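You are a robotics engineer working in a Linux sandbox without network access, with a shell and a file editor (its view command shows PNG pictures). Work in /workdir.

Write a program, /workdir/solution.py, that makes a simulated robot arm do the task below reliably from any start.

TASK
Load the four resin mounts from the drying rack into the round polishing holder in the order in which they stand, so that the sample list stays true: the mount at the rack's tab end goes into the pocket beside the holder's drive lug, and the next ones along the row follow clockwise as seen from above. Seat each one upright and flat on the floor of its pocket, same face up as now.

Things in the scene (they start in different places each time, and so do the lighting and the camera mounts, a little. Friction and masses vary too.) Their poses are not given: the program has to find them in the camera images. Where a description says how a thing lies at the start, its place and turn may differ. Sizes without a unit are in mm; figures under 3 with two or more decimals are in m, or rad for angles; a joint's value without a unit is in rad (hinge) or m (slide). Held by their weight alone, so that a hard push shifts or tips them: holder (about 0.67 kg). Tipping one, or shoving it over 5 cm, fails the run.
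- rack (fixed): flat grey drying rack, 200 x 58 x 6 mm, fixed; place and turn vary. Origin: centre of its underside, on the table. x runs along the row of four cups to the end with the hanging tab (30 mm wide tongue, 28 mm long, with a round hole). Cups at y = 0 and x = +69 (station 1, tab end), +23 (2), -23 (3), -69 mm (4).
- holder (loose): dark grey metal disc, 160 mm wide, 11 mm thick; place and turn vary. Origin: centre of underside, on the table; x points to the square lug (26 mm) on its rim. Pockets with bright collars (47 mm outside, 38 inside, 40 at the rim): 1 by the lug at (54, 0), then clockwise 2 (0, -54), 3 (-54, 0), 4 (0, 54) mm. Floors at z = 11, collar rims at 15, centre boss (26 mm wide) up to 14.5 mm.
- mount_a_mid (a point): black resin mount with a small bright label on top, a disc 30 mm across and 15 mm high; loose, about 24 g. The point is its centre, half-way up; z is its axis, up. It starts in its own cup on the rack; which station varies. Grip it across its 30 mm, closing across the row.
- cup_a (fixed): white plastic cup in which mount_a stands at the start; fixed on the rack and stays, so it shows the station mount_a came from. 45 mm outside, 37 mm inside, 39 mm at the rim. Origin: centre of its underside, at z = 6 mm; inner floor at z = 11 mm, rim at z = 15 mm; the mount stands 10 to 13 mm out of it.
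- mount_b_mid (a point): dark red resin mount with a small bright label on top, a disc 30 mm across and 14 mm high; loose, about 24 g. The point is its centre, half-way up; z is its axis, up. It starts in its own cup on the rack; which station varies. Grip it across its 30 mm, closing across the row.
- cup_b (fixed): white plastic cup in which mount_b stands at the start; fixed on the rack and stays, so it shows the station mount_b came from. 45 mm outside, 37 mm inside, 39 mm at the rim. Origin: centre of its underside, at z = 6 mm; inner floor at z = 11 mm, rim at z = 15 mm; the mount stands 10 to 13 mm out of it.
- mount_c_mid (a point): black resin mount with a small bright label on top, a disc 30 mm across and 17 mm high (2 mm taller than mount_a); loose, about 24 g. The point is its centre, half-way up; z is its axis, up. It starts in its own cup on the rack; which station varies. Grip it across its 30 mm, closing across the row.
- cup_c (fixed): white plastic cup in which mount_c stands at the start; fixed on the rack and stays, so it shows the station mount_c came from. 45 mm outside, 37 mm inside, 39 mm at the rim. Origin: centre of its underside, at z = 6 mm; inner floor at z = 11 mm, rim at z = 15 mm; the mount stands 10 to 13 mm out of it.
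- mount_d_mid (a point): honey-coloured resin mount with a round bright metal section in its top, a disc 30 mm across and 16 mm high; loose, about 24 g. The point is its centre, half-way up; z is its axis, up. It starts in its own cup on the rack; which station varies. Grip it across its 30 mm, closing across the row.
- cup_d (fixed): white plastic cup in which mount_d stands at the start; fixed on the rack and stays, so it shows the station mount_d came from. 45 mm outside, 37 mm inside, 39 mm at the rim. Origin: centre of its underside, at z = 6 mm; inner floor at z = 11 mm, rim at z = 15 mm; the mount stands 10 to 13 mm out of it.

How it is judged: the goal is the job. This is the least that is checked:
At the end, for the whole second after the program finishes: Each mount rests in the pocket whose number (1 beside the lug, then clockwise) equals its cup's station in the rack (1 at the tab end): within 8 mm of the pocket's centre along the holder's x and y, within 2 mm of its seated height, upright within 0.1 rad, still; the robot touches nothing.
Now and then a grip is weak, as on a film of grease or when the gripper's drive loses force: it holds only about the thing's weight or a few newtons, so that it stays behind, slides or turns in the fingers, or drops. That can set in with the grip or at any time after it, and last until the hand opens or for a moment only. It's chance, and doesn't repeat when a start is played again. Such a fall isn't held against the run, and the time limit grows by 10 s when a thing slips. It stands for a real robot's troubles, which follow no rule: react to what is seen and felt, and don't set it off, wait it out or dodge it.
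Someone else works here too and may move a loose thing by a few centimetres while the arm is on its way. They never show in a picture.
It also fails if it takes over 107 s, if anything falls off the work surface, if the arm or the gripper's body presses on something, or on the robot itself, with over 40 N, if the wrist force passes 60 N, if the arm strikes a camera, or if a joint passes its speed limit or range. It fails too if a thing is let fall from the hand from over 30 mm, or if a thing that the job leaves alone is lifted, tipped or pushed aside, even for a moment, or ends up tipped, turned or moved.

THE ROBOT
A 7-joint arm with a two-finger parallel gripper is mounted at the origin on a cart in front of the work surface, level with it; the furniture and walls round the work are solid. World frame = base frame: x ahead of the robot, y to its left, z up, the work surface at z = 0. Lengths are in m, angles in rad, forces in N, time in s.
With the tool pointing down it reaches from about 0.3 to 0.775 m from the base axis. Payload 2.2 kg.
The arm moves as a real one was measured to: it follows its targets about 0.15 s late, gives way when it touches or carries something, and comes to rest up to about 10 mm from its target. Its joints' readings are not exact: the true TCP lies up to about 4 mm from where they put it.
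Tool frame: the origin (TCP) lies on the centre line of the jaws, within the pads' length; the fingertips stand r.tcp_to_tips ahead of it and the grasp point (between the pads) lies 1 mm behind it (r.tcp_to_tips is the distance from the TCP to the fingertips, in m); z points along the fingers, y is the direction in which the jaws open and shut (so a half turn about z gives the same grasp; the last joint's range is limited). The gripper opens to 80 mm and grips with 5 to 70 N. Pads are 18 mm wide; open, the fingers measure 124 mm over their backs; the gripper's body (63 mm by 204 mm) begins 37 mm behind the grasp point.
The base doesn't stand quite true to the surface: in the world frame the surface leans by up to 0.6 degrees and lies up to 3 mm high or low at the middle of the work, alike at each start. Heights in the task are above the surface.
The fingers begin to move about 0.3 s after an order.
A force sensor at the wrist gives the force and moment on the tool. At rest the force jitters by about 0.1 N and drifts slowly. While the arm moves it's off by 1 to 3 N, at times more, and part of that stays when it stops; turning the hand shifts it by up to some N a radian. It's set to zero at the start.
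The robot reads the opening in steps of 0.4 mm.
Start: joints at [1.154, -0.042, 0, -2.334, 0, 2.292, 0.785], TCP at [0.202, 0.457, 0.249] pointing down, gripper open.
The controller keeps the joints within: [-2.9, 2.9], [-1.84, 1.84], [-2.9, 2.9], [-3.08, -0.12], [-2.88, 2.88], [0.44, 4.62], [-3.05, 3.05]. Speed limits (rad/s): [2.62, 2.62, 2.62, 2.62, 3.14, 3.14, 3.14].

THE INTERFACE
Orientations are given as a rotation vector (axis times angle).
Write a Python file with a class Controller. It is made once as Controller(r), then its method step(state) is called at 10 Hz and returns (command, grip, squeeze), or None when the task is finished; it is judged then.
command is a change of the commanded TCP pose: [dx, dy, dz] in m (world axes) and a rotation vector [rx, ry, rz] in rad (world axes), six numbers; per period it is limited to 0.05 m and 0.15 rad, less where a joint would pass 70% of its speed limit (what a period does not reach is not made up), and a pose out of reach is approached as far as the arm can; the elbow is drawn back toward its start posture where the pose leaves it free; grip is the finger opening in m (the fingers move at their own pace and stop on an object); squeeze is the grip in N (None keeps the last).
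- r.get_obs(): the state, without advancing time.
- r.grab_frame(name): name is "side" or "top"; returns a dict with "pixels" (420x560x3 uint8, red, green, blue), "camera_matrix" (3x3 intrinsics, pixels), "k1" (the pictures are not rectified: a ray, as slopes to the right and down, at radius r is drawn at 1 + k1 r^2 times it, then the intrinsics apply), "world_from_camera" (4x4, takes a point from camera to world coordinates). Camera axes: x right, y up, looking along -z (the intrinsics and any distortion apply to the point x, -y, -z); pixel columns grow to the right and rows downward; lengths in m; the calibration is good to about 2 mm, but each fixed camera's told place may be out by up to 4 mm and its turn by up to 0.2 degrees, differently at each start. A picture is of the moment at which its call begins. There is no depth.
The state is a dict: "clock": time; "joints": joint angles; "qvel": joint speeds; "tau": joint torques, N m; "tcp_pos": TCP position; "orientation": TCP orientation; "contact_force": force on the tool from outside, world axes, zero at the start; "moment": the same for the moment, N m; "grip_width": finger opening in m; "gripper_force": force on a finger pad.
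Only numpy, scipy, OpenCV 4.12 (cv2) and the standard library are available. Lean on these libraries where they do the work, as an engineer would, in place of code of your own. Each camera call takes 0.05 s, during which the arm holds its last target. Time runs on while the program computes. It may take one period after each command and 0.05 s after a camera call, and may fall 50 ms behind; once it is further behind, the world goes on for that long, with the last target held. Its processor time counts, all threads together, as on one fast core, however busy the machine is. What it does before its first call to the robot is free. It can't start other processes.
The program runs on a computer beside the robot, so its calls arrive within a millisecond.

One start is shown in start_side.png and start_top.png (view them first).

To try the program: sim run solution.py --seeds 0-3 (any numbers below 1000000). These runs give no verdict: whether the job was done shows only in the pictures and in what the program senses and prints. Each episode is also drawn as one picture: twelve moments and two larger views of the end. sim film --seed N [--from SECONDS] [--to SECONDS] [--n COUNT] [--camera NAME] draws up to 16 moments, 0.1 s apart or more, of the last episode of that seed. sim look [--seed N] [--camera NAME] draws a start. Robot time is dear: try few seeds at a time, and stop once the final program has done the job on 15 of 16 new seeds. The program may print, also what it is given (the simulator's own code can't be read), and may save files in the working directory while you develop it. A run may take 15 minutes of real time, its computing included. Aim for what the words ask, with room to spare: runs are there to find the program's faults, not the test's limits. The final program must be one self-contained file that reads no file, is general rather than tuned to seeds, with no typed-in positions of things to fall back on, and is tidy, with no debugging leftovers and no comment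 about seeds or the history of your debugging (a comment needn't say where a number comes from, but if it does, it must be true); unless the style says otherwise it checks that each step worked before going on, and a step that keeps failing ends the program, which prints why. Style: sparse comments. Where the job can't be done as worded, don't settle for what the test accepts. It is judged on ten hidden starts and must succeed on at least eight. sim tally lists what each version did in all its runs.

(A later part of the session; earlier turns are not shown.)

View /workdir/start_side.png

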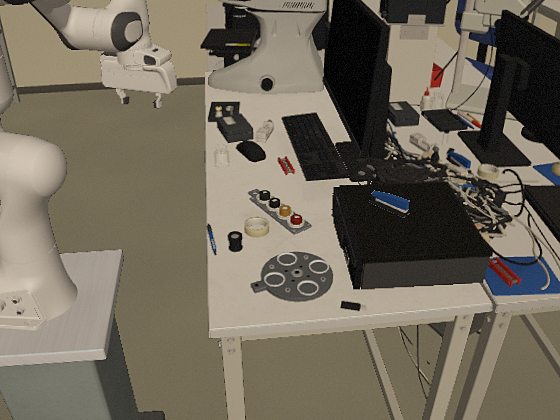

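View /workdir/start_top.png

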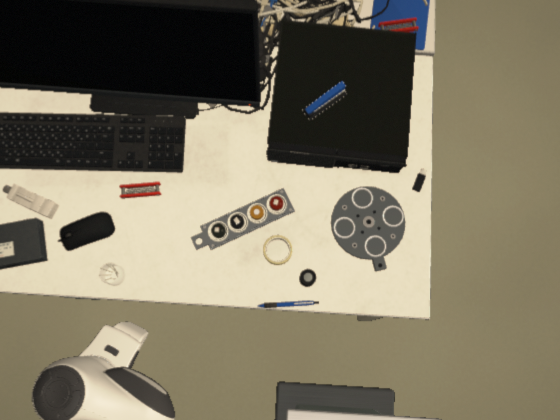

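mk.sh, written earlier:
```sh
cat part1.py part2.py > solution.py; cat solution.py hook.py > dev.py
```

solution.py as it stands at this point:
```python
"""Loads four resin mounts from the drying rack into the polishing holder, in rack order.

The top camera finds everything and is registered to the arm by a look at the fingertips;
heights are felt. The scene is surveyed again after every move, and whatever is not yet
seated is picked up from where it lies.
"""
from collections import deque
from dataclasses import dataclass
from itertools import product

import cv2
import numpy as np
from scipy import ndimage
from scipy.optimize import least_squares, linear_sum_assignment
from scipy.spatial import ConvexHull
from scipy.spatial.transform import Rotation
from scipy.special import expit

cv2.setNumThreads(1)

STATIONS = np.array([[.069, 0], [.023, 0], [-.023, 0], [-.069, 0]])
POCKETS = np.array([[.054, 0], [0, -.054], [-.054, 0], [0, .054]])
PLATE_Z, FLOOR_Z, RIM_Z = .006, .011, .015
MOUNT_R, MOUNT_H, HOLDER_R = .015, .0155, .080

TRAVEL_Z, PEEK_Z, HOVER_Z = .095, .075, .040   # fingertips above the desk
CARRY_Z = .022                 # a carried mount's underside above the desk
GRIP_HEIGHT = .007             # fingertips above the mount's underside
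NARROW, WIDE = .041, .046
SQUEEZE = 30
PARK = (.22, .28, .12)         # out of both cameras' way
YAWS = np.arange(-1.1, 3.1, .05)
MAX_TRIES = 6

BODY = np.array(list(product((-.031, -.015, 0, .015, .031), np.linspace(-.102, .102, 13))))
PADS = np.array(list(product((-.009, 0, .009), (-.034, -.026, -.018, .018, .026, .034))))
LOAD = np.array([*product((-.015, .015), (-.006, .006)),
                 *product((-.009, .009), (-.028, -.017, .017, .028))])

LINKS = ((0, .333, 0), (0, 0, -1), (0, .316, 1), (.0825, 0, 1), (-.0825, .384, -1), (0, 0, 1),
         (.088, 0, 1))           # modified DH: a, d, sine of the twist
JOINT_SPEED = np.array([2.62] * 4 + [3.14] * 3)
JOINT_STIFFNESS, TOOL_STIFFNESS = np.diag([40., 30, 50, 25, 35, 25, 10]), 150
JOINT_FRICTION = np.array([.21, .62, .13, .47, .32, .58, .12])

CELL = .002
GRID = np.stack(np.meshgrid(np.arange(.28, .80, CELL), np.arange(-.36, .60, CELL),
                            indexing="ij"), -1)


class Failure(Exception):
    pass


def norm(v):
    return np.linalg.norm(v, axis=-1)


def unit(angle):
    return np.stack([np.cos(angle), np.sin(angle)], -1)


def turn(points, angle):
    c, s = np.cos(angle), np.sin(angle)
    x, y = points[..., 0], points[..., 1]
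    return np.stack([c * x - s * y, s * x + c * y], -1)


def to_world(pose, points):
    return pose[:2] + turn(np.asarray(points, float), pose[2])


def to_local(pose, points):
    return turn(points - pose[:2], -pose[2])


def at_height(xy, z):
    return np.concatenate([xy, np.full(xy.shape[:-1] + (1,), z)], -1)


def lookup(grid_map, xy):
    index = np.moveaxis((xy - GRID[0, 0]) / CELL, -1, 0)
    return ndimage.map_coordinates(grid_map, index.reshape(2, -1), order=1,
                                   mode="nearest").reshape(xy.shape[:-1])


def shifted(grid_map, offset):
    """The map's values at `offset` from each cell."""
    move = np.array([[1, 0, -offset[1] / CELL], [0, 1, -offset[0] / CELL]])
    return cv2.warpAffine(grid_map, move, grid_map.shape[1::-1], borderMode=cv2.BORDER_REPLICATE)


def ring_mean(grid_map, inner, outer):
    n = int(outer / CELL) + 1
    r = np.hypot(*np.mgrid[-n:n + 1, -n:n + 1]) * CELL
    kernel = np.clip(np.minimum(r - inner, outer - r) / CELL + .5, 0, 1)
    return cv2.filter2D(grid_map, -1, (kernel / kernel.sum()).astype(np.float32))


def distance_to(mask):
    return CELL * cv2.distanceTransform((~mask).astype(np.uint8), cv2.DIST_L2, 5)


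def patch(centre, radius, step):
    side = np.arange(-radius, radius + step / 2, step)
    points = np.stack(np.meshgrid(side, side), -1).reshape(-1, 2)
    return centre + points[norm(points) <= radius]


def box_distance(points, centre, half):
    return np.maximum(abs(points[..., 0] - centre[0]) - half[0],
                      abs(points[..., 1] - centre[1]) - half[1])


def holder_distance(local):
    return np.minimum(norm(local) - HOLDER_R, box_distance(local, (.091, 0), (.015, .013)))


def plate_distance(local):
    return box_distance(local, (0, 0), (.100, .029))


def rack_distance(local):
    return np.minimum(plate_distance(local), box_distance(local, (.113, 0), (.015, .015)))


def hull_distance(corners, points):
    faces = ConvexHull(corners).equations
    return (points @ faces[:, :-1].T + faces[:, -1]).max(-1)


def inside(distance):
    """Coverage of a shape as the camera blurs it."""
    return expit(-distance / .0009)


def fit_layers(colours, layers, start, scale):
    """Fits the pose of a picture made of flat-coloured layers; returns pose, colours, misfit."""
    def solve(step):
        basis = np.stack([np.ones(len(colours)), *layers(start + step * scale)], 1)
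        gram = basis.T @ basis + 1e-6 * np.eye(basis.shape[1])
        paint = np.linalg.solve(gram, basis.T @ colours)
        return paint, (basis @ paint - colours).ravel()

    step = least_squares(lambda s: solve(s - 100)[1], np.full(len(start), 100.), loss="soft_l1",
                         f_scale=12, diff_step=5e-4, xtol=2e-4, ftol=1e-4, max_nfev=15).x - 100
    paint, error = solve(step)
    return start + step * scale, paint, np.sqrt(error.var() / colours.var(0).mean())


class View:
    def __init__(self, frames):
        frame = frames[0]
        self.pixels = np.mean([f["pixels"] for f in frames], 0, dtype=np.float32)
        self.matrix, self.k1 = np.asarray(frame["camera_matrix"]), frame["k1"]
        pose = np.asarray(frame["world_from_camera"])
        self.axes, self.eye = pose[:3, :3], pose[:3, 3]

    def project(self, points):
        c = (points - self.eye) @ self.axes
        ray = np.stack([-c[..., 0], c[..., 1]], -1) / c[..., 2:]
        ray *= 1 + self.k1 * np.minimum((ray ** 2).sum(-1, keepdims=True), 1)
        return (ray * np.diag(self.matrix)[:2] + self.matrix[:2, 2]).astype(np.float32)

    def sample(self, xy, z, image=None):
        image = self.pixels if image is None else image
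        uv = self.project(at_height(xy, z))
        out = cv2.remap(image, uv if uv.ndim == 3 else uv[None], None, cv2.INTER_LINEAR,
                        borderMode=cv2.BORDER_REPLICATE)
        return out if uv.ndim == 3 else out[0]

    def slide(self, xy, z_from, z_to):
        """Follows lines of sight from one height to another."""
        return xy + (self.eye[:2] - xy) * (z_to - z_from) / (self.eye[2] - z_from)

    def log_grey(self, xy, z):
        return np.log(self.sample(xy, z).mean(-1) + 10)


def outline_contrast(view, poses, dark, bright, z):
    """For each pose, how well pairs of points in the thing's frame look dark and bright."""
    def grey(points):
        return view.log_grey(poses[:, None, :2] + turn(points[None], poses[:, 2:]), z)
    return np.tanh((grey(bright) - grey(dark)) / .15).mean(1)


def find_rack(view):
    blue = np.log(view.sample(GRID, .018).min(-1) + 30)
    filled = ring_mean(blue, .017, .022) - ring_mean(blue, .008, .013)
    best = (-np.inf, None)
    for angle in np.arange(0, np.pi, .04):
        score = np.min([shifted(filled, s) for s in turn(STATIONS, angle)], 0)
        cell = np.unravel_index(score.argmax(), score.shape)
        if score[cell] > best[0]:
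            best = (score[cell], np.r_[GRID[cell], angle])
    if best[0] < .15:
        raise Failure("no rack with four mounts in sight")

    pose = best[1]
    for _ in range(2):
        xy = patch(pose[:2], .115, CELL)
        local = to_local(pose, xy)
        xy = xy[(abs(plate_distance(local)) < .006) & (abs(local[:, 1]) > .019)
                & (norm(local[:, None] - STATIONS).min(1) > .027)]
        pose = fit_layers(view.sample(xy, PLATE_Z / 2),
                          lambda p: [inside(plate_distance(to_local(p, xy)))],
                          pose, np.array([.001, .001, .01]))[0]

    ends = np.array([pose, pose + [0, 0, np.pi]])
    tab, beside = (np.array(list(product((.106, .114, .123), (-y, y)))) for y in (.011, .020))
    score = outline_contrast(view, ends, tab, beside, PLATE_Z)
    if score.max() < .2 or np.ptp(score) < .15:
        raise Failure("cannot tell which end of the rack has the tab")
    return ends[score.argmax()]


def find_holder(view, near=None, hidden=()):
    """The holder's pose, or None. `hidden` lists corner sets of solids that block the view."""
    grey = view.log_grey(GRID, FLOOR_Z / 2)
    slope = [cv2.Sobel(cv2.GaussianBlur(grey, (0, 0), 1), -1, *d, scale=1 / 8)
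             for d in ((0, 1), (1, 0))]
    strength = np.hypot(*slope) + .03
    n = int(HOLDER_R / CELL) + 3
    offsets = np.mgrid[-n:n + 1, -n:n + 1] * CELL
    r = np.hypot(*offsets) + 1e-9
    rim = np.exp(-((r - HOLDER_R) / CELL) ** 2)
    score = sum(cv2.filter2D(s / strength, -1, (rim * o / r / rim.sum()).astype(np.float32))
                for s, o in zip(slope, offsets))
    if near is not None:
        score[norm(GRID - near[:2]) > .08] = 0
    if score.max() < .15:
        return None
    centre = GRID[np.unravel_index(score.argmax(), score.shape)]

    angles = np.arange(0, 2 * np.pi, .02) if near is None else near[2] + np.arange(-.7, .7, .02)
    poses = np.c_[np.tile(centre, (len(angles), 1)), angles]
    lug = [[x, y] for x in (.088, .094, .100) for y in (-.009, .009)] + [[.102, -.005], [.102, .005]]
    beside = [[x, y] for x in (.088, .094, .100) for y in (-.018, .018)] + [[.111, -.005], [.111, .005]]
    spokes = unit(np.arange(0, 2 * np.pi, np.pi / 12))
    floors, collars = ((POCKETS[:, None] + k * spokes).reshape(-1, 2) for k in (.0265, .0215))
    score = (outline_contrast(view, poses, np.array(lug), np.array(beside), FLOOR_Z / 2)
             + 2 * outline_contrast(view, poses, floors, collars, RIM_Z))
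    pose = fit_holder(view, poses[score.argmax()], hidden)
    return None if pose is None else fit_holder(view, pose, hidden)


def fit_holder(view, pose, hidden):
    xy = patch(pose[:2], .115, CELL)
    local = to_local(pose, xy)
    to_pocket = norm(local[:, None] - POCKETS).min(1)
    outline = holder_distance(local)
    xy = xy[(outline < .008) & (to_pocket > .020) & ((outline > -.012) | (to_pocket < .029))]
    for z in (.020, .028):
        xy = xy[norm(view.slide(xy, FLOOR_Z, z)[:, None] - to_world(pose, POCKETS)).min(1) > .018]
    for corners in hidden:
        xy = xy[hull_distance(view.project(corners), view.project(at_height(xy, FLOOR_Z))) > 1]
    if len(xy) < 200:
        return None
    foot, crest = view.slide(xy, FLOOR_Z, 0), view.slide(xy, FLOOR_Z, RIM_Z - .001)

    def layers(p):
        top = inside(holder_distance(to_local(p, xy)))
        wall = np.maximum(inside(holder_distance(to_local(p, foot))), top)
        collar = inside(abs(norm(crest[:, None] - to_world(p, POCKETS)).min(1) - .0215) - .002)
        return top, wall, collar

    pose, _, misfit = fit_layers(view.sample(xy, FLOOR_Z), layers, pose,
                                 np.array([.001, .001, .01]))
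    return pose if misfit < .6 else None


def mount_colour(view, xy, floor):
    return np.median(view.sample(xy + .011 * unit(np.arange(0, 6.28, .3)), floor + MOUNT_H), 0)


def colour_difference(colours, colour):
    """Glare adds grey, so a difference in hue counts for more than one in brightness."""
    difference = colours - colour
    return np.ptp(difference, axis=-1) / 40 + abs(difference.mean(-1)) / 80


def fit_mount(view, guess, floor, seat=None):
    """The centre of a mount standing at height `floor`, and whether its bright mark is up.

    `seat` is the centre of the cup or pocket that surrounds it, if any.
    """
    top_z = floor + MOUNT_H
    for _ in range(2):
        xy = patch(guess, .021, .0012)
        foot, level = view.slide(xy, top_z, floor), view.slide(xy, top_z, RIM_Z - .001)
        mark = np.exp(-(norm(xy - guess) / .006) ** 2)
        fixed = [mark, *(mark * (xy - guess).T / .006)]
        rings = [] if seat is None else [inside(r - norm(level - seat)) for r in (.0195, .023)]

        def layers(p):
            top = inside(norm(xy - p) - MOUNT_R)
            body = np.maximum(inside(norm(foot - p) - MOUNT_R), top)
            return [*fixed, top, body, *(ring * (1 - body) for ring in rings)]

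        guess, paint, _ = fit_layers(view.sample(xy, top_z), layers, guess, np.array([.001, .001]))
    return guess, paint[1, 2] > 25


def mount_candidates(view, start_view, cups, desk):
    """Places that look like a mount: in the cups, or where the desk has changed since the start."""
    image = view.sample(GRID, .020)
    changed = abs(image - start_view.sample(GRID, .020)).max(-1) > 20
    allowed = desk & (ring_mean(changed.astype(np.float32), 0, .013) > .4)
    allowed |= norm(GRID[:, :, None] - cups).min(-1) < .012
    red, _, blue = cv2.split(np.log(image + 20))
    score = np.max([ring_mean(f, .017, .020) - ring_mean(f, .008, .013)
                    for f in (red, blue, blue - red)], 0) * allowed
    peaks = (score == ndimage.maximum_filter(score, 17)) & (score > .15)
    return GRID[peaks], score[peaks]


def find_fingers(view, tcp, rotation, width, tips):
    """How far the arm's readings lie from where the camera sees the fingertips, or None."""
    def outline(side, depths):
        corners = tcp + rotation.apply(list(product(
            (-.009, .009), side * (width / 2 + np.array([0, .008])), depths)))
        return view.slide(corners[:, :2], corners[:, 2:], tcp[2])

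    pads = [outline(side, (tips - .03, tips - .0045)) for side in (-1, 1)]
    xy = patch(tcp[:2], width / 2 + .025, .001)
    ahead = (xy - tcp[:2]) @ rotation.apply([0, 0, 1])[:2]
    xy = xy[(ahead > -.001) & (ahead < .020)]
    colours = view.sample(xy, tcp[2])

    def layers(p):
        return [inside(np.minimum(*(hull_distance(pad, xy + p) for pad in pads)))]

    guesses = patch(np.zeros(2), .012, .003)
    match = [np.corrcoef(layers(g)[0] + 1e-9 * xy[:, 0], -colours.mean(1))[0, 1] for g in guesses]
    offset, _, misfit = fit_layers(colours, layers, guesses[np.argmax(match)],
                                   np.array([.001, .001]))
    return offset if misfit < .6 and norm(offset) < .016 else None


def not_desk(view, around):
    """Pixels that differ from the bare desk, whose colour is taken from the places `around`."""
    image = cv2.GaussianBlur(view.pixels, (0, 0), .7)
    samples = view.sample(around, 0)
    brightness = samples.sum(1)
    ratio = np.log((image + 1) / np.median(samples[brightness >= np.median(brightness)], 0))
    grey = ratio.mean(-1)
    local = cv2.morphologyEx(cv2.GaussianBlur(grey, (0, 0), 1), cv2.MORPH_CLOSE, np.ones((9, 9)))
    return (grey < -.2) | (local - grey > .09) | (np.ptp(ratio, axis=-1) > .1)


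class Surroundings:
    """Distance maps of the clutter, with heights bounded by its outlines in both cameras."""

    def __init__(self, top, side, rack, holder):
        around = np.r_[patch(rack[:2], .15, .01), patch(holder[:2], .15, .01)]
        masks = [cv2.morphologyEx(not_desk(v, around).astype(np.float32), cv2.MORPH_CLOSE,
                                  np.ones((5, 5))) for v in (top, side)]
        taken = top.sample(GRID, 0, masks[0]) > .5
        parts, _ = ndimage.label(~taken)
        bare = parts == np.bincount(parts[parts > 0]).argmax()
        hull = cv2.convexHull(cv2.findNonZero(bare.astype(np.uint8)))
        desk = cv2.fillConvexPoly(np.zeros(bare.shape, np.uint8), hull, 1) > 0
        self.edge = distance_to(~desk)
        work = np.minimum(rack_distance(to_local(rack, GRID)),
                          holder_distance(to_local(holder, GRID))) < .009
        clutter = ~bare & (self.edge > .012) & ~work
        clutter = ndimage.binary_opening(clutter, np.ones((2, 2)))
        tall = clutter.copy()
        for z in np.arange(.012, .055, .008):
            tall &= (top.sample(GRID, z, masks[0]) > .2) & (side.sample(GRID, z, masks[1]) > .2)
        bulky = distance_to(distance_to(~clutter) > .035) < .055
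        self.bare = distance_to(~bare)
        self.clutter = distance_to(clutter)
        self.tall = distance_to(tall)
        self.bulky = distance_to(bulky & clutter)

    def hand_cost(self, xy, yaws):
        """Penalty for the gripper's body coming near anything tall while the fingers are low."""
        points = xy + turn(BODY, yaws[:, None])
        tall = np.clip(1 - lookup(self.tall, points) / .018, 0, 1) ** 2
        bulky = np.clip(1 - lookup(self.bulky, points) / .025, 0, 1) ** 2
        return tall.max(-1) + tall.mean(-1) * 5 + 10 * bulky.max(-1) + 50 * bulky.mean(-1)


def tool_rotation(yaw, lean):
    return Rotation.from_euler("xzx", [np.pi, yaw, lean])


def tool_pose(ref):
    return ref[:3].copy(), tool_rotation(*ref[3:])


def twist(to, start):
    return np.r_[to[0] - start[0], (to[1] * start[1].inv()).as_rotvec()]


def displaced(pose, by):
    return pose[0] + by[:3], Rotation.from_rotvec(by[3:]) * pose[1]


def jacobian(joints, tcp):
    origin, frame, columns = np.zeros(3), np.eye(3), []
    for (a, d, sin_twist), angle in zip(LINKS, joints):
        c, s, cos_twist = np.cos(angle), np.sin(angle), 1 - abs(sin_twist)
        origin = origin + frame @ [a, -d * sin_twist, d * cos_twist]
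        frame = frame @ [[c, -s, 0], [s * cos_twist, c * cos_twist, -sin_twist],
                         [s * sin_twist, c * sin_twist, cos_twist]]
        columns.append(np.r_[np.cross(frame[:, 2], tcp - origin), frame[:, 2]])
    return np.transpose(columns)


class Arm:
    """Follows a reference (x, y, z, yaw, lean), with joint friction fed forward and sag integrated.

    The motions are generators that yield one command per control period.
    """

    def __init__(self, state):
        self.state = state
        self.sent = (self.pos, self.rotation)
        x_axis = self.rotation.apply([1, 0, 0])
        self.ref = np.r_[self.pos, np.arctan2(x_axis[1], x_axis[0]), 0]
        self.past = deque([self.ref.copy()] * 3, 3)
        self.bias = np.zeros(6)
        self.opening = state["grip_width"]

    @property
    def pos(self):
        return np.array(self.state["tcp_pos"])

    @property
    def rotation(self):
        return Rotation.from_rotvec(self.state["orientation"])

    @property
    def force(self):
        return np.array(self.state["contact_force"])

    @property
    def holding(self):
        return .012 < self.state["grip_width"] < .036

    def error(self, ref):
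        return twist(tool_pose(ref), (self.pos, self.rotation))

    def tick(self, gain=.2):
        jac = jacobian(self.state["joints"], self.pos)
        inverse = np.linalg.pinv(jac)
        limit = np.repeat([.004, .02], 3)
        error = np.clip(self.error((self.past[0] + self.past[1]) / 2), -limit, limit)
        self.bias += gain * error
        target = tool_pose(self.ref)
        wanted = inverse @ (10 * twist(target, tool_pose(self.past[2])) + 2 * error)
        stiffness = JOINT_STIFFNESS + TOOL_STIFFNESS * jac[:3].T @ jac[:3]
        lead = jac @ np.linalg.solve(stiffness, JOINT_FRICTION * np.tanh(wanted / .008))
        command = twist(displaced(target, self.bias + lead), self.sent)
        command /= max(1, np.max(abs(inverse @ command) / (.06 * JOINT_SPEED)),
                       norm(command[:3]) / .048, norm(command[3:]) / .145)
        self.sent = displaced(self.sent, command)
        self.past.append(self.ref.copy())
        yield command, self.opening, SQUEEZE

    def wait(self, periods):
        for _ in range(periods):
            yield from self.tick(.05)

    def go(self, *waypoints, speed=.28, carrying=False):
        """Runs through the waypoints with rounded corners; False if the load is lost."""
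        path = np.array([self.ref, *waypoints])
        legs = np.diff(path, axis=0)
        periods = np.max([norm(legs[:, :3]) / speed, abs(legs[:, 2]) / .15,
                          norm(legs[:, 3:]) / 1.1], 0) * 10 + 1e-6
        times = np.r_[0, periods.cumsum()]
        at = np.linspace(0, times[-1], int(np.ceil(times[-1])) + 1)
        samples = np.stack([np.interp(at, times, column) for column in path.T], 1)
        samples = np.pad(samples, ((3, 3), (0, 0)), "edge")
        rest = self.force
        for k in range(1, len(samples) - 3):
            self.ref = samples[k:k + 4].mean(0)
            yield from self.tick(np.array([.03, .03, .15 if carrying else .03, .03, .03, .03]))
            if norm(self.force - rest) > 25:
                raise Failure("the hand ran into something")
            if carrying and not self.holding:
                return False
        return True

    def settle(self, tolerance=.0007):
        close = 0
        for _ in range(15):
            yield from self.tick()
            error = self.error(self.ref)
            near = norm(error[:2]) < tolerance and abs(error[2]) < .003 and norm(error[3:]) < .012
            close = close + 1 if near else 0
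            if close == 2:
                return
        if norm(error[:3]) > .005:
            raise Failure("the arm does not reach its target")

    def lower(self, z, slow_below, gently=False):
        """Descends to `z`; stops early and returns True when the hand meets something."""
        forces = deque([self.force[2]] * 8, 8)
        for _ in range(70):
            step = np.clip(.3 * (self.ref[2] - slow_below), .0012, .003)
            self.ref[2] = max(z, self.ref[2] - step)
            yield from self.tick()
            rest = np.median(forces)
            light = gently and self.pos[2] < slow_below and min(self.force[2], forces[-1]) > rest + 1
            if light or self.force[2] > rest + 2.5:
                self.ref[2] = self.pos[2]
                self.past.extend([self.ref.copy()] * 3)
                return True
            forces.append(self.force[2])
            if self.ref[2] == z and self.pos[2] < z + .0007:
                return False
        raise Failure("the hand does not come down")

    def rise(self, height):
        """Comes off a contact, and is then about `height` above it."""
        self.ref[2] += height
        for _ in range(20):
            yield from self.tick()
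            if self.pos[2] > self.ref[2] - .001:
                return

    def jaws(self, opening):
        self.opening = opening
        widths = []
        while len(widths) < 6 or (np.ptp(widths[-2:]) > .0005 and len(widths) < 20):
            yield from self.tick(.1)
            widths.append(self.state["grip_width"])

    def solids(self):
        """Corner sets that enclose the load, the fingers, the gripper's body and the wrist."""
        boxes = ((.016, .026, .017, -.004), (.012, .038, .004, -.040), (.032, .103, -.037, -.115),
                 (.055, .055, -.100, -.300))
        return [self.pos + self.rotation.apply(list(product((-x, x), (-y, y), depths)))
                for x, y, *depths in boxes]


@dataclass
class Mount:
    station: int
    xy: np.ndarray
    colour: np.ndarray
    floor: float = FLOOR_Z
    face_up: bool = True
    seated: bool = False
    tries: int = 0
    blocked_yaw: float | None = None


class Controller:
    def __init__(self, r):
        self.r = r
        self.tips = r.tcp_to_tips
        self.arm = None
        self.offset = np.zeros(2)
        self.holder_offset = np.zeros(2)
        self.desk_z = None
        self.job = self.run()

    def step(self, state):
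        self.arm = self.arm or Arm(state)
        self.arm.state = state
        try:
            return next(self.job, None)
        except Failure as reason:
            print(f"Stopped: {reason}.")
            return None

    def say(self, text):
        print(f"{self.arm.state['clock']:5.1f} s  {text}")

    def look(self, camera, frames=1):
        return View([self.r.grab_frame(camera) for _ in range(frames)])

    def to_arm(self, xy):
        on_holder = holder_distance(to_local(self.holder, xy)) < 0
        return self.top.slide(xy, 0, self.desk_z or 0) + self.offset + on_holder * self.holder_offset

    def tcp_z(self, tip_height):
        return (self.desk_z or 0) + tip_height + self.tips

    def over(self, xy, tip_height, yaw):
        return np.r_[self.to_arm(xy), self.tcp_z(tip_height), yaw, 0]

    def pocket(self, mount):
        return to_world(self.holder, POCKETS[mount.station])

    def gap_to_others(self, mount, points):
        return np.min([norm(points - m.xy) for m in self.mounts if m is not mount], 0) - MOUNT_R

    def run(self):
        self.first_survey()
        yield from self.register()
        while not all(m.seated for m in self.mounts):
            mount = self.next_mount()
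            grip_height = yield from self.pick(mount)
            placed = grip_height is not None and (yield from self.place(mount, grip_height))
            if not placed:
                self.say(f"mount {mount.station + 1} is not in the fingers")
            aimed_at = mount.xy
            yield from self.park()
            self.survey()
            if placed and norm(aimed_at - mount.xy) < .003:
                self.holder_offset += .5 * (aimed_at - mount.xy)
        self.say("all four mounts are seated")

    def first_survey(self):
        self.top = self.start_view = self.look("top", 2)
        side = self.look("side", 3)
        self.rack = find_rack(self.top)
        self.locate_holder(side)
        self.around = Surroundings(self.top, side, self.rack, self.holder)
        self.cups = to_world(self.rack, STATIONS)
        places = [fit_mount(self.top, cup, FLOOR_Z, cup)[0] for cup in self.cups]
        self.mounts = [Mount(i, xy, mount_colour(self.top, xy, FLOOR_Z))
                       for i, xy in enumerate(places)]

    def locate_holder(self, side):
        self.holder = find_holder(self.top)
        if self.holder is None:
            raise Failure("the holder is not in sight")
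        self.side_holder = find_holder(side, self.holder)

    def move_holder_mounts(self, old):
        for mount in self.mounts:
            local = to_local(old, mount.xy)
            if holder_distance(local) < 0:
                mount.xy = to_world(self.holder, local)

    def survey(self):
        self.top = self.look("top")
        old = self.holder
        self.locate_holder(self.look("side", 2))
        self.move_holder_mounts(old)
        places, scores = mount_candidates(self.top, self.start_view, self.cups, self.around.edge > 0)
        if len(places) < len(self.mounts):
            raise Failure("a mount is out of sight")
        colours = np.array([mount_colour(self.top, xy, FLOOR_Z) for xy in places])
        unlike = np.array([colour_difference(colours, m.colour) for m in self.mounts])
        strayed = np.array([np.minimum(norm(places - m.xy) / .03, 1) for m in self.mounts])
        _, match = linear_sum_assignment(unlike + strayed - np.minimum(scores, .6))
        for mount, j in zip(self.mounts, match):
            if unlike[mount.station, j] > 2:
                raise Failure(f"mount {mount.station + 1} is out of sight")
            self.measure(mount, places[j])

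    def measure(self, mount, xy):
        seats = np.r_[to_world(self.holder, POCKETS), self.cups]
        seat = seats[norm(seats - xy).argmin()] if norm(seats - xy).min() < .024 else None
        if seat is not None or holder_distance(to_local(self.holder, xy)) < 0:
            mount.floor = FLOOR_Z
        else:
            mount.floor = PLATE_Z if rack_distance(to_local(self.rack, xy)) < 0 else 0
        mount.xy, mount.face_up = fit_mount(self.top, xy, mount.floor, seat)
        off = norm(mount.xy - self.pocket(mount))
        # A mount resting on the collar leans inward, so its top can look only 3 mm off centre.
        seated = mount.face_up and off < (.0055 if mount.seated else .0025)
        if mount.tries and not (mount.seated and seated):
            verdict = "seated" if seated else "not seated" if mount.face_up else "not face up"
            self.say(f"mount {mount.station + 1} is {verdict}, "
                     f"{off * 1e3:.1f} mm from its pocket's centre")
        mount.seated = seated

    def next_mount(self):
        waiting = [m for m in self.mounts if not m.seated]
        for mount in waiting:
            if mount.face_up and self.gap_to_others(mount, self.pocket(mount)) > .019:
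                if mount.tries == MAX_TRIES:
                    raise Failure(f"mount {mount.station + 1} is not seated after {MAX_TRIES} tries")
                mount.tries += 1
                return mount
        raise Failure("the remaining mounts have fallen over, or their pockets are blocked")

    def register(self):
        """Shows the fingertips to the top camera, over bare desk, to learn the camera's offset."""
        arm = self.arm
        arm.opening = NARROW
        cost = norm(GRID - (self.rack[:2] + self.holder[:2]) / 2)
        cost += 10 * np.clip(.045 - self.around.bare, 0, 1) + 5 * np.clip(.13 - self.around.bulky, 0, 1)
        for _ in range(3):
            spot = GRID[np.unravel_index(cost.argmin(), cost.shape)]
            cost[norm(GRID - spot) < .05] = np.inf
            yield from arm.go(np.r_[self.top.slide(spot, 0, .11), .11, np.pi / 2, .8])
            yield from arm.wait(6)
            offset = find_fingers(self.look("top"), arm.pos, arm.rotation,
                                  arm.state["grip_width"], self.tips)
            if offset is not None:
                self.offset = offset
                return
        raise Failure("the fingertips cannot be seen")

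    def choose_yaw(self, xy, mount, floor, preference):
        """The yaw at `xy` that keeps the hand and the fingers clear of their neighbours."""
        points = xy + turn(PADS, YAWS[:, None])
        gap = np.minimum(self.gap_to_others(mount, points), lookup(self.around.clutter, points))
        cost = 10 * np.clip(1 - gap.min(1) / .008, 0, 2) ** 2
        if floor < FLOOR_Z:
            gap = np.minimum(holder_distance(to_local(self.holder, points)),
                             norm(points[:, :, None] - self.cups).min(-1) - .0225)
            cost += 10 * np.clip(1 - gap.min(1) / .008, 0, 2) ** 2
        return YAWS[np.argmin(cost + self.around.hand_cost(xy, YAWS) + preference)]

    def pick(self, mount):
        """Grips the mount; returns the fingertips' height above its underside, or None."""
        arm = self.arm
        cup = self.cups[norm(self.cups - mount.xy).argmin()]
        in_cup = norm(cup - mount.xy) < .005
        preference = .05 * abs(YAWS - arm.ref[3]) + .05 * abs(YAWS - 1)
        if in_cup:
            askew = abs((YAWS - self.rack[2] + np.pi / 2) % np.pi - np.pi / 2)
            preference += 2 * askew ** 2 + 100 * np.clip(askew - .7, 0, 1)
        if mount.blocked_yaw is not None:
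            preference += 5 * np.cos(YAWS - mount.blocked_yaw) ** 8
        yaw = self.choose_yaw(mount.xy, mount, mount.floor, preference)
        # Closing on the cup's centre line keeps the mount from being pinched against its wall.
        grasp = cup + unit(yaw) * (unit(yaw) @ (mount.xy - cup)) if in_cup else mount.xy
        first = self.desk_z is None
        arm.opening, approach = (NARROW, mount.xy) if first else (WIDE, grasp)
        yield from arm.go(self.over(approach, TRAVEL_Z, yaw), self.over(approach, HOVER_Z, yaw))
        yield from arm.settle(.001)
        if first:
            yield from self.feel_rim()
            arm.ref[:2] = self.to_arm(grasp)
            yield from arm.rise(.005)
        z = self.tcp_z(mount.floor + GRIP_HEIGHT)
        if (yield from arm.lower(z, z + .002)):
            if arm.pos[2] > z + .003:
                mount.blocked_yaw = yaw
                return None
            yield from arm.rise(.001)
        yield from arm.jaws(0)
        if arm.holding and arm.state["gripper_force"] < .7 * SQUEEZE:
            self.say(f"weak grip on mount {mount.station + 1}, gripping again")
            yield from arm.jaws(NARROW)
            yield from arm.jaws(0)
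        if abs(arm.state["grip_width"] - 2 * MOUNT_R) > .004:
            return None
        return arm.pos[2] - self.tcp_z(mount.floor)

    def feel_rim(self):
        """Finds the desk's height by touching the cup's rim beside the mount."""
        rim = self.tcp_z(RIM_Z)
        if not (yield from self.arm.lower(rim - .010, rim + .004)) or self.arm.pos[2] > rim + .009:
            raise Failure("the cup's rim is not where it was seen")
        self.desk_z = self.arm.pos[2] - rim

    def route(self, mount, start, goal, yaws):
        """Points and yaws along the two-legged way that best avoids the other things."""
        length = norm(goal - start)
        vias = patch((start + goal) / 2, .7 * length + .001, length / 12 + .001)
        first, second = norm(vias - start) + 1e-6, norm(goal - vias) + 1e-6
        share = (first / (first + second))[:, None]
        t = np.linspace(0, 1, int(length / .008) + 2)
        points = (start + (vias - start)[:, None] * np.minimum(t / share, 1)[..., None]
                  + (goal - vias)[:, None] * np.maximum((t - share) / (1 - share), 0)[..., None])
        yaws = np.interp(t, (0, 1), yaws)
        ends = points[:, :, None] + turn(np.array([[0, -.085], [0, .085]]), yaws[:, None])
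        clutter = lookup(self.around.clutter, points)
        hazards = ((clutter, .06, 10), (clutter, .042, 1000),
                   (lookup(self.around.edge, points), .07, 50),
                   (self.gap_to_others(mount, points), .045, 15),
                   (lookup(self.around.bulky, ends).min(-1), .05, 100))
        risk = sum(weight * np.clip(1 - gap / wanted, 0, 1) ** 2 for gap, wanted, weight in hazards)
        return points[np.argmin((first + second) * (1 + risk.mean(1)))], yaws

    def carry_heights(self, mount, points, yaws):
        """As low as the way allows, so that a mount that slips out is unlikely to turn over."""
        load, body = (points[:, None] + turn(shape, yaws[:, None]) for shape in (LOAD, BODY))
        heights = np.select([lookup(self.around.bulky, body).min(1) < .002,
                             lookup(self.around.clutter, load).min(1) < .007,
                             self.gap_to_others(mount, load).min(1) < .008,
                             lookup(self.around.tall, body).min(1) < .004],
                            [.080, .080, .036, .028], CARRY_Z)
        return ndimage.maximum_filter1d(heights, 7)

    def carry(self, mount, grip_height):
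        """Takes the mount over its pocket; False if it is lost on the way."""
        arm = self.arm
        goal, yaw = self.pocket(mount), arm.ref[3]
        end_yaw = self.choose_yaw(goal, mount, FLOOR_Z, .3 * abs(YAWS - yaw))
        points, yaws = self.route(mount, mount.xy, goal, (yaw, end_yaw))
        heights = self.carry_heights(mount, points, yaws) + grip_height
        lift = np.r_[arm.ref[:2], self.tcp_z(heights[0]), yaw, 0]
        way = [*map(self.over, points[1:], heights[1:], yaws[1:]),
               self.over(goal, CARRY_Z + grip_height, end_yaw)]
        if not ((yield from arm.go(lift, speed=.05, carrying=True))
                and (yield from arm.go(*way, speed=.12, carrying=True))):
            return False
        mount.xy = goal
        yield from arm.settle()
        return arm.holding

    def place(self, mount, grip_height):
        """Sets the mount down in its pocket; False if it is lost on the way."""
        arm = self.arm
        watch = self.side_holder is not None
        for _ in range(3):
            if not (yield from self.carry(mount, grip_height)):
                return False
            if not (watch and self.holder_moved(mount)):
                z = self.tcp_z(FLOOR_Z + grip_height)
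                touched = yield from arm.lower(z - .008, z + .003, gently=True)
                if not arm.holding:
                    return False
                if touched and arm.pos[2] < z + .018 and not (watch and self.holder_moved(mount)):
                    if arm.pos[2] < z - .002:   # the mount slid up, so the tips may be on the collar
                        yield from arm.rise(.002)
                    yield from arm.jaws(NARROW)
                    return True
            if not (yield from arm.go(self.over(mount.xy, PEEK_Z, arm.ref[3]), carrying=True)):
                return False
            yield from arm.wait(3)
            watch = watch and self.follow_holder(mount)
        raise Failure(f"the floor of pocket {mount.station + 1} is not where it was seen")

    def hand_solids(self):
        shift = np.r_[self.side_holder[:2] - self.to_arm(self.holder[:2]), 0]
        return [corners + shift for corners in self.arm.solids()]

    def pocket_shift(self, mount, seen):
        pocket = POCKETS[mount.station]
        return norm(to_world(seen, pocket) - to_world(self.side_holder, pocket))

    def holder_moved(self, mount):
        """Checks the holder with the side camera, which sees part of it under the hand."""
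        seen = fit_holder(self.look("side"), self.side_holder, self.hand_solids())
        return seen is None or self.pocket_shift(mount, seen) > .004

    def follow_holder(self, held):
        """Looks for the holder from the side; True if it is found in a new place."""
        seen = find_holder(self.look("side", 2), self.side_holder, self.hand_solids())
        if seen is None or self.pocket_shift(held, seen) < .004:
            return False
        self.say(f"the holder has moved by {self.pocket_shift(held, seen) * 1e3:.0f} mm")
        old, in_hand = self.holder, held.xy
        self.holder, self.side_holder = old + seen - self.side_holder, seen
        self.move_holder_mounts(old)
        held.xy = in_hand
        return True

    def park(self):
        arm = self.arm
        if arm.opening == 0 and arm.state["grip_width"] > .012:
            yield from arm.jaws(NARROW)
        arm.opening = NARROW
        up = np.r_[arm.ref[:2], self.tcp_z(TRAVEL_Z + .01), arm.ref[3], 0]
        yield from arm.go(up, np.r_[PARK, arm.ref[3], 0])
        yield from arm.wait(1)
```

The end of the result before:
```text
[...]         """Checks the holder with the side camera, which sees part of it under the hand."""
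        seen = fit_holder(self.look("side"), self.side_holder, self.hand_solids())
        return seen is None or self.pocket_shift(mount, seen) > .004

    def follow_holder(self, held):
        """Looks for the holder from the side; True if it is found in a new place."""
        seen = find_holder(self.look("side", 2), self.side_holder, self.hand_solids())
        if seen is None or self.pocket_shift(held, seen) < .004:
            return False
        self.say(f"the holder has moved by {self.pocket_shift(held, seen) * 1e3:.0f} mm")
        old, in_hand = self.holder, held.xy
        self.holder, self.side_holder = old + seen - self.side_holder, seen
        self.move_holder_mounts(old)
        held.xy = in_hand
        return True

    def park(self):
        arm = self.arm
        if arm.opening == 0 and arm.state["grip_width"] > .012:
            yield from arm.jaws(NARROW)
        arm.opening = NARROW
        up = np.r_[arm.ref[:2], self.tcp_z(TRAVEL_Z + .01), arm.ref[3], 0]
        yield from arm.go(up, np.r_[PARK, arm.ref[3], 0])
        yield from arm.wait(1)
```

```bash
cd /workdir; python3 -c "
from solution import *
import pickle
ims=[]
for p in ('22411075','22847474','22911926','22351103','23260283'):
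    L,V=pickle.load(open(f'runs/r{p}.pkl','rb'));c,st,f=[x for x in V if x[0]=='top'][1];v=View([f])
    g=st['tcp_pos'][:2]+np.stack(np.meshgrid(*[np.linspace(.06,-.06,340)]*2,indexing='ij'),-1);ims.append(v.sample(g,st['tcp_pos'][2]).astype('u1'))
cv2.imwrite('m.png',np.hstack(ims)[...,::-1])"
```

View /workdir/m.png

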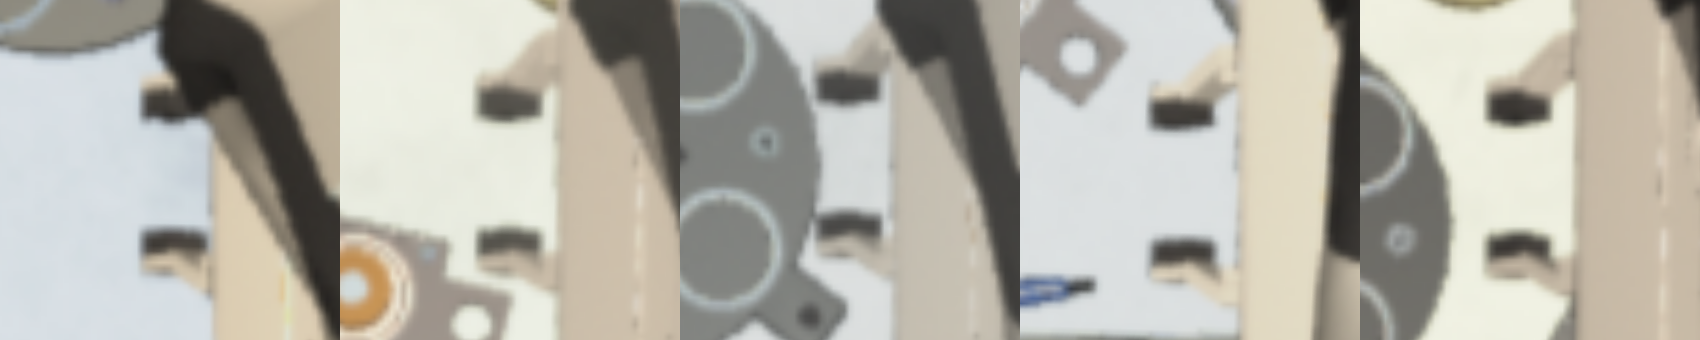

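```bash
cd /workdir; python3 - <<'E'
def rep(a,b):
    global s
    assert s.count(a)==1,a
    s=s.replace(a,b)
s=open('part1.py').read()
rep('''camera sees the fingertips, or None."""''','''camera sees the fingertips, and the misfit."""''')
rep("    return offset if misfit < .6 and norm(offset) < .016 else None","    return offset, misfit if norm(offset) < .016 else np.inf")
rep("return pose if misfit < .6 else None","return pose if misfit < .7 else None")
rep('''    lug = [[x, y] for x in (.088, .094, .100) for y in (-.009, .009)] + [[.102, -.005], [.102, .005]]
    beside = [[x, y] for x in (.088, .094, .100) for y in (-.018, .018)] + [[.111, -.005], [.111, .005]]
''','''    lug, beside = (np.array([*product((.088, .094, .100), (-y, y)), (x, -.005), (x, .005)])
                   for x, y in ((.102, .009), (.111, .018)))
''')
rep("np.array(lug), np.array(beside), FLOOR_Z / 2","lug, beside, FLOOR_Z / 2")
open('part1.py','w').write(s)
s=open('part2.py').read()
a=s.index("        cost += 10 * np.clip(.045");b=s.index("    def choose_yaw")
s=s[:a]+'''        cost += 10 * np.maximum(.05 - self.around.bare, 0)
        cost += 5 * np.maximum(.13 - self.around.bulky, 0)
        cost += 3 * np.maximum(GRID[..., 1] - self.top.eye[1], 0)   # the forearm would hide them
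        best = .55
        for _ in range(3):
            spot = GRID[np.unravel_index(cost.argmin(), cost.shape)]
            cost[norm(GRID - spot) < .05] = np.inf
            yield from arm.go(np.r_[self.top.slide(spot, 0, .11) - [0, .008], .11, np.pi / 2, .8])
            yield from arm.wait(6)
            offset, misfit = find_fingers(self.look("top"), arm.pos, arm.rotation,
                                          arm.state["grip_width"], self.tips)
            if misfit < best:
                self.offset, best = offset, misfit
            if best < .4:
                break
        if self.offset is None:
            raise Failure("the fingertips cannot be seen")

'''+s[b:]
rep("self.offset = np.zeros(2)\n        self.holder","self.offset = None\n        self.holder")
open('part2.py','w').write(s)
E
sh mk.sh; python3 -m pyflakes solution.py 2>/dev/null; sim run solution.py --seeds 100-105
```

```text
seed 100: ran (69.18 s, 1.03 s of it while the program computed)
  peaks (forces smoothed over 0.04 s; joint_speed as a share of its limit): {'wrist_N': 9.87, 'joint_speed': 0.7}
  printed:
     17.8 s  mount 1 is seated, 2.3 mm from its pocket's centre
     30.9 s  mount 2 is seated, 0.8 mm from its pocket's centre
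     35.3 s  weak grip on mount 3, gripping again
     37.2 s  mount 3 is not in the fingers
     39.3 s  mount 3 is not seated, 286.1 mm from its pocket's centre
     53.3 s  mount 3 is seated, 2.1 mm from its pocket's centre
     67.6 s  mount 4 is seated, 0.3 mm from its pocket's centre
     67.6 s  all four mounts are seated
seed 101: ran (56.05 s, 0.95 s of it while the program computed)
  peaks (forces smoothed over 0.04 s; joint_speed as a share of its limit): {'wrist_N': 9.95, 'joint_speed': 0.67}
  printed:
     15.8 s  mount 1 is seated, 1.3 mm from its pocket's centre
     27.4 s  mount 2 is seated, 0.3 mm from its pocket's centre
     40.4 s  mount 3 is seated, 0.7 mm from its pocket's centre
     54.5 s  mount 4 is seated, 1.4 mm from its pocket's centre
     54.5 s  all four mounts are seated
seed 102: ran (7.17 s, 0.47 s of it while the program computed)
  peaks (forces smoothed over 0.04 s; joint_speed as a share of its limit): {'wrist_N': 3.04, 'joint_speed': 0.69}; upsets: ['holder was moved 26 mm at 2.3 s']
  printed:
    Stopped: the fingertips cannot be seen.
seed 103: ran (66.96 s, 0.91 s of it while the program computed)
  peaks (forces smoothed over 0.04 s; joint_speed as a share of its limit): {'wrist_N': 9.62, 'joint_speed': 0.7}; upsets: ['holder was moved 18 mm at 1.8 s']
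  printed:
     14.4 s  the holder has moved by 18 mm
     21.5 s  mount 1 is seated, 1.6 mm from its pocket's centre
     35.2 s  mount 2 is seated, 1.0 mm from its pocket's centre
     49.4 s  mount 3 is seated, 0.3 mm from its pocket's centre
     65.4 s  mount 4 is seated, 0.2 mm from its pocket's centre
     65.4 s  all four mounts are seated
seed 104: ran (70.65 s, 1.1 s of it while the program computed)
  peaks (forces smoothed over 0.04 s; joint_speed as a share of its limit): {'wrist_N': 9.24, 'joint_speed': 0.69}
  printed:
     16.3 s  mount 1 is seated, 1.4 mm from its pocket's centre
     29.5 s  mount 2 is not seated, 2.6 mm from its pocket's centre
     41.4 s  mount 2 is seated, 0.8 mm from its pocket's centre
     55.3 s  mount 3 is seated, 0.9 mm from its pocket's centre
     69.1 s  mount 4 is seated, 1.1 mm from its pocket's centre
     69.1 s  all four mounts are seated
seed 105: ran (66.15 s, 0.9 s of it while the program computed)
  peaks (forces smoothed over 0.04 s; joint_speed as a share of its limit): {'wrist_N': 7.57, 'joint_speed': 0.7}; upsets: ['holder was moved 29 mm at 2.4 s']
  printed:
     15.1 s  the holder has moved by 29 mm
     22.1 s  mount 1 is seated, 0.8 mm from its pocket's centre
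     37.4 s  mount 2 is seated, 1.0 mm from its pocket's centre
     50.9 s  mount 3 is seated, 0.3 mm from its pocket's centre
     64.5 s  mount 4 is seated, 1.7 mm from its pocket's centre
     64.5 s  all four mounts are seated
seed 100 drawn, picture: /workdir/pics/film_33_100.png
seed 101 drawn, picture: /workdir/pics/film_33_101.png
seed 102 drawn, picture: /workdir/pics/film_33_102.png
seed 103 drawn, picture: /workdir/pics/film_33_103.png
seed 104 drawn, picture: /workdir/pics/film_33_104.png
seed 105 drawn, picture: /workdir/pics/film_33_105.png
6 run
```

```bash
cd /workdir; sim run dev.py --seeds 102; cat > fv.py <<'E'
from solution import *
import pickle,glob
p=sorted(glob.glob('runs/*.pkl'))[-1];L,V=pickle.load(open(p,'rb'));ims=[];big=[]
for c,st,f in [x for x in V if x[0]=='top'][1:4]:
    v=View([f]);print(st['tcp_pos'],find_fingers(v,st['tcp_pos'],Rotation.from_rotvec(st['orientation']),st['grip_width'],.008))
    g=st['tcp_pos'][:2]+np.stack(np.meshgrid(*[np.linspace(.06,-.06,560)]*2,indexing='ij'),-1);ims.append(np.vstack([v.sample(g,st['tcp_pos'][2]).astype('u1'),f['pixels']]))
cv2.imwrite('m.png',np.hstack(ims)[...,::-1])
E
python3 fv.py
```

View /workdir/m.png

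```text
seed 102: stopped at 5.77 s: the program stopped with an error, or used up its computing time (5.77 s, 0.38 s of it while the program computed)
  peaks (forces smoothed over 0.04 s; joint_speed as a share of its limit): {'wrist_N': 3.03, 'joint_speed': 0.69}; upsets: ['holder was moved 26 mm at 2.2 s']
  printed:
    Traceback (most recent call last):
      File "/workdir/dev.py", line 900, in step
        print('offset', np.round(s.offset * 1e3, 1), 'desk', s.desk_z, name)
                                 ~~~~~~~~~^~~~~
    TypeError: unsupported operand type(s) for *: 'NoneType' and 'float'
    Stopped: the fingertips cannot be seen.
    clutter cells changed 0
seed 102 drawn, picture: /workdir/pics/film_34_102.png
1 run
[0.40894605 0.08283501 0.10351563] (array([ 0.00115578, -0.00352072]), np.float64(0.26389793852268206))
[0.22159216 0.27586445 0.1204502 ] (array([-0.00105892, -0.00090909]), np.float64(0.9817498441304802))
[0.22165163 0.2804085  0.1197406 ] (array([-0.01027923, -0.00269395]), np.float64(0.9855667060651294))
```

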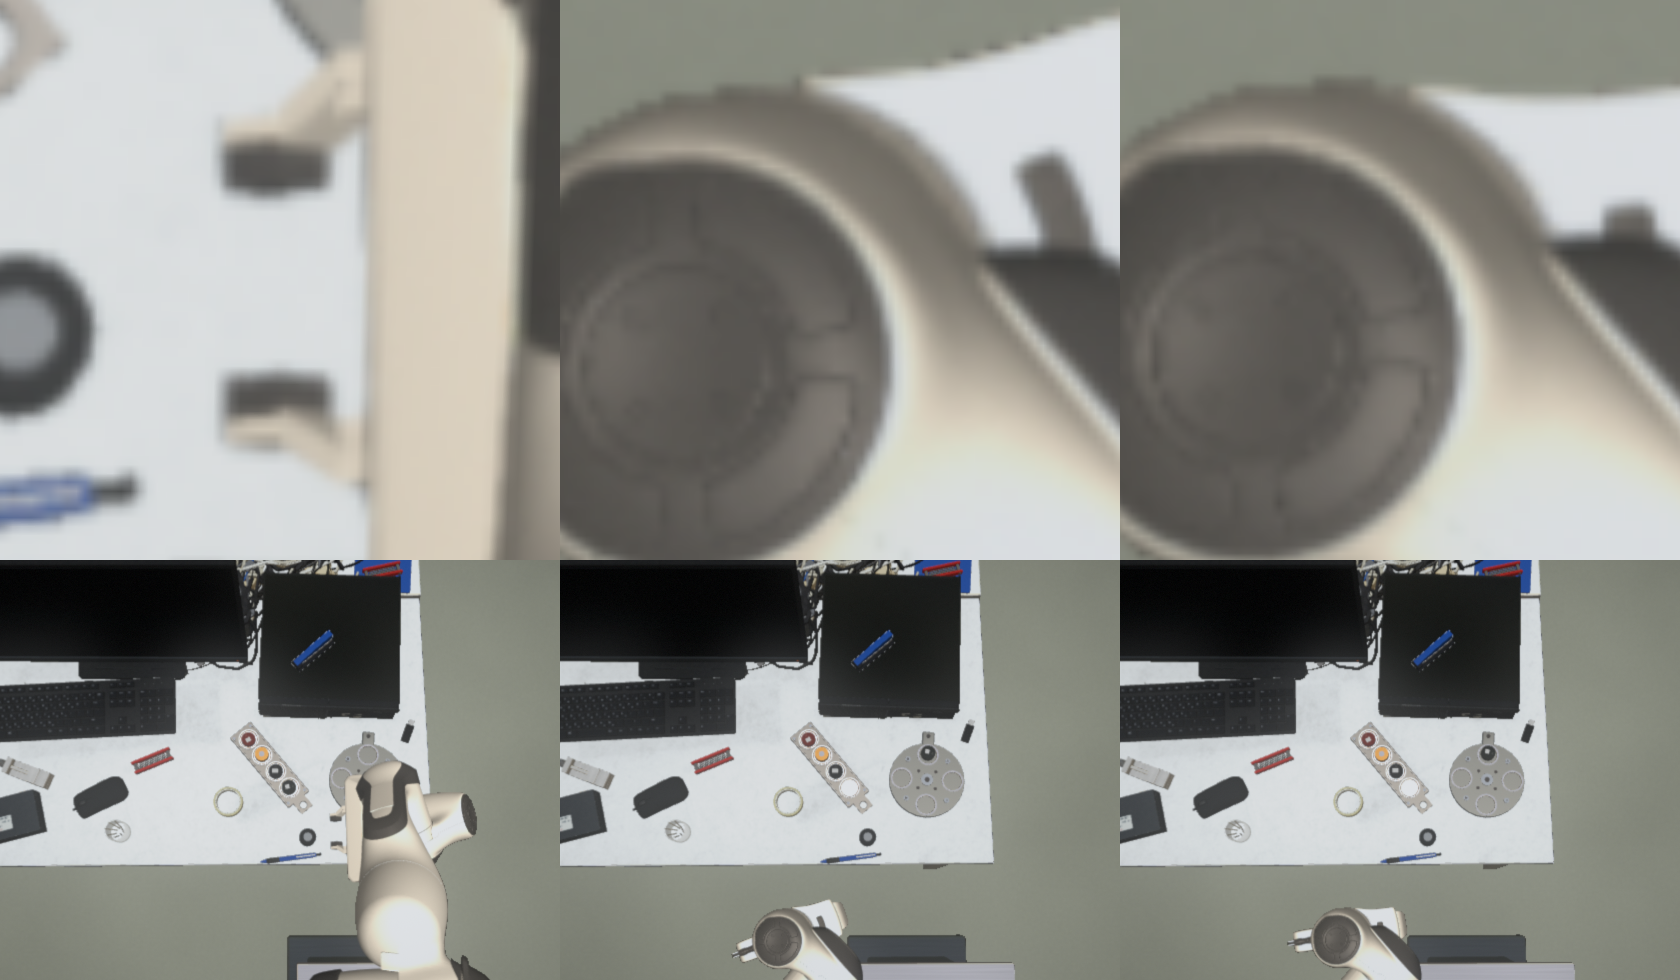

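```bash
cd /workdir; sed -i "s/np.round(s.offset \* 1e3, 1)/s.offset/" hook.py; sh mk.sh; sim run dev.py --seeds 102 | tail -4; python3 fv.py
```

View /workdir/m.png

```text
    clutter cells changed 0
    offset None desk None runs/r24318574.pkl
seed 102 drawn, picture: /workdir/pics/film_35_102.png
1 run
[0.41879793 0.09897007 0.10473176] (array([-0.00264385, -0.00535861]), np.float64(0.654674340847229))
[0.43175592 0.05443124 0.10869586] (array([-0.00265196, -0.00416874]), np.float64(0.6647174013988674))
[0.44746881 0.17230852 0.10970729] (array([-0.00217937, -0.0035147 ]), np.float64(0.6493097625853795))
```

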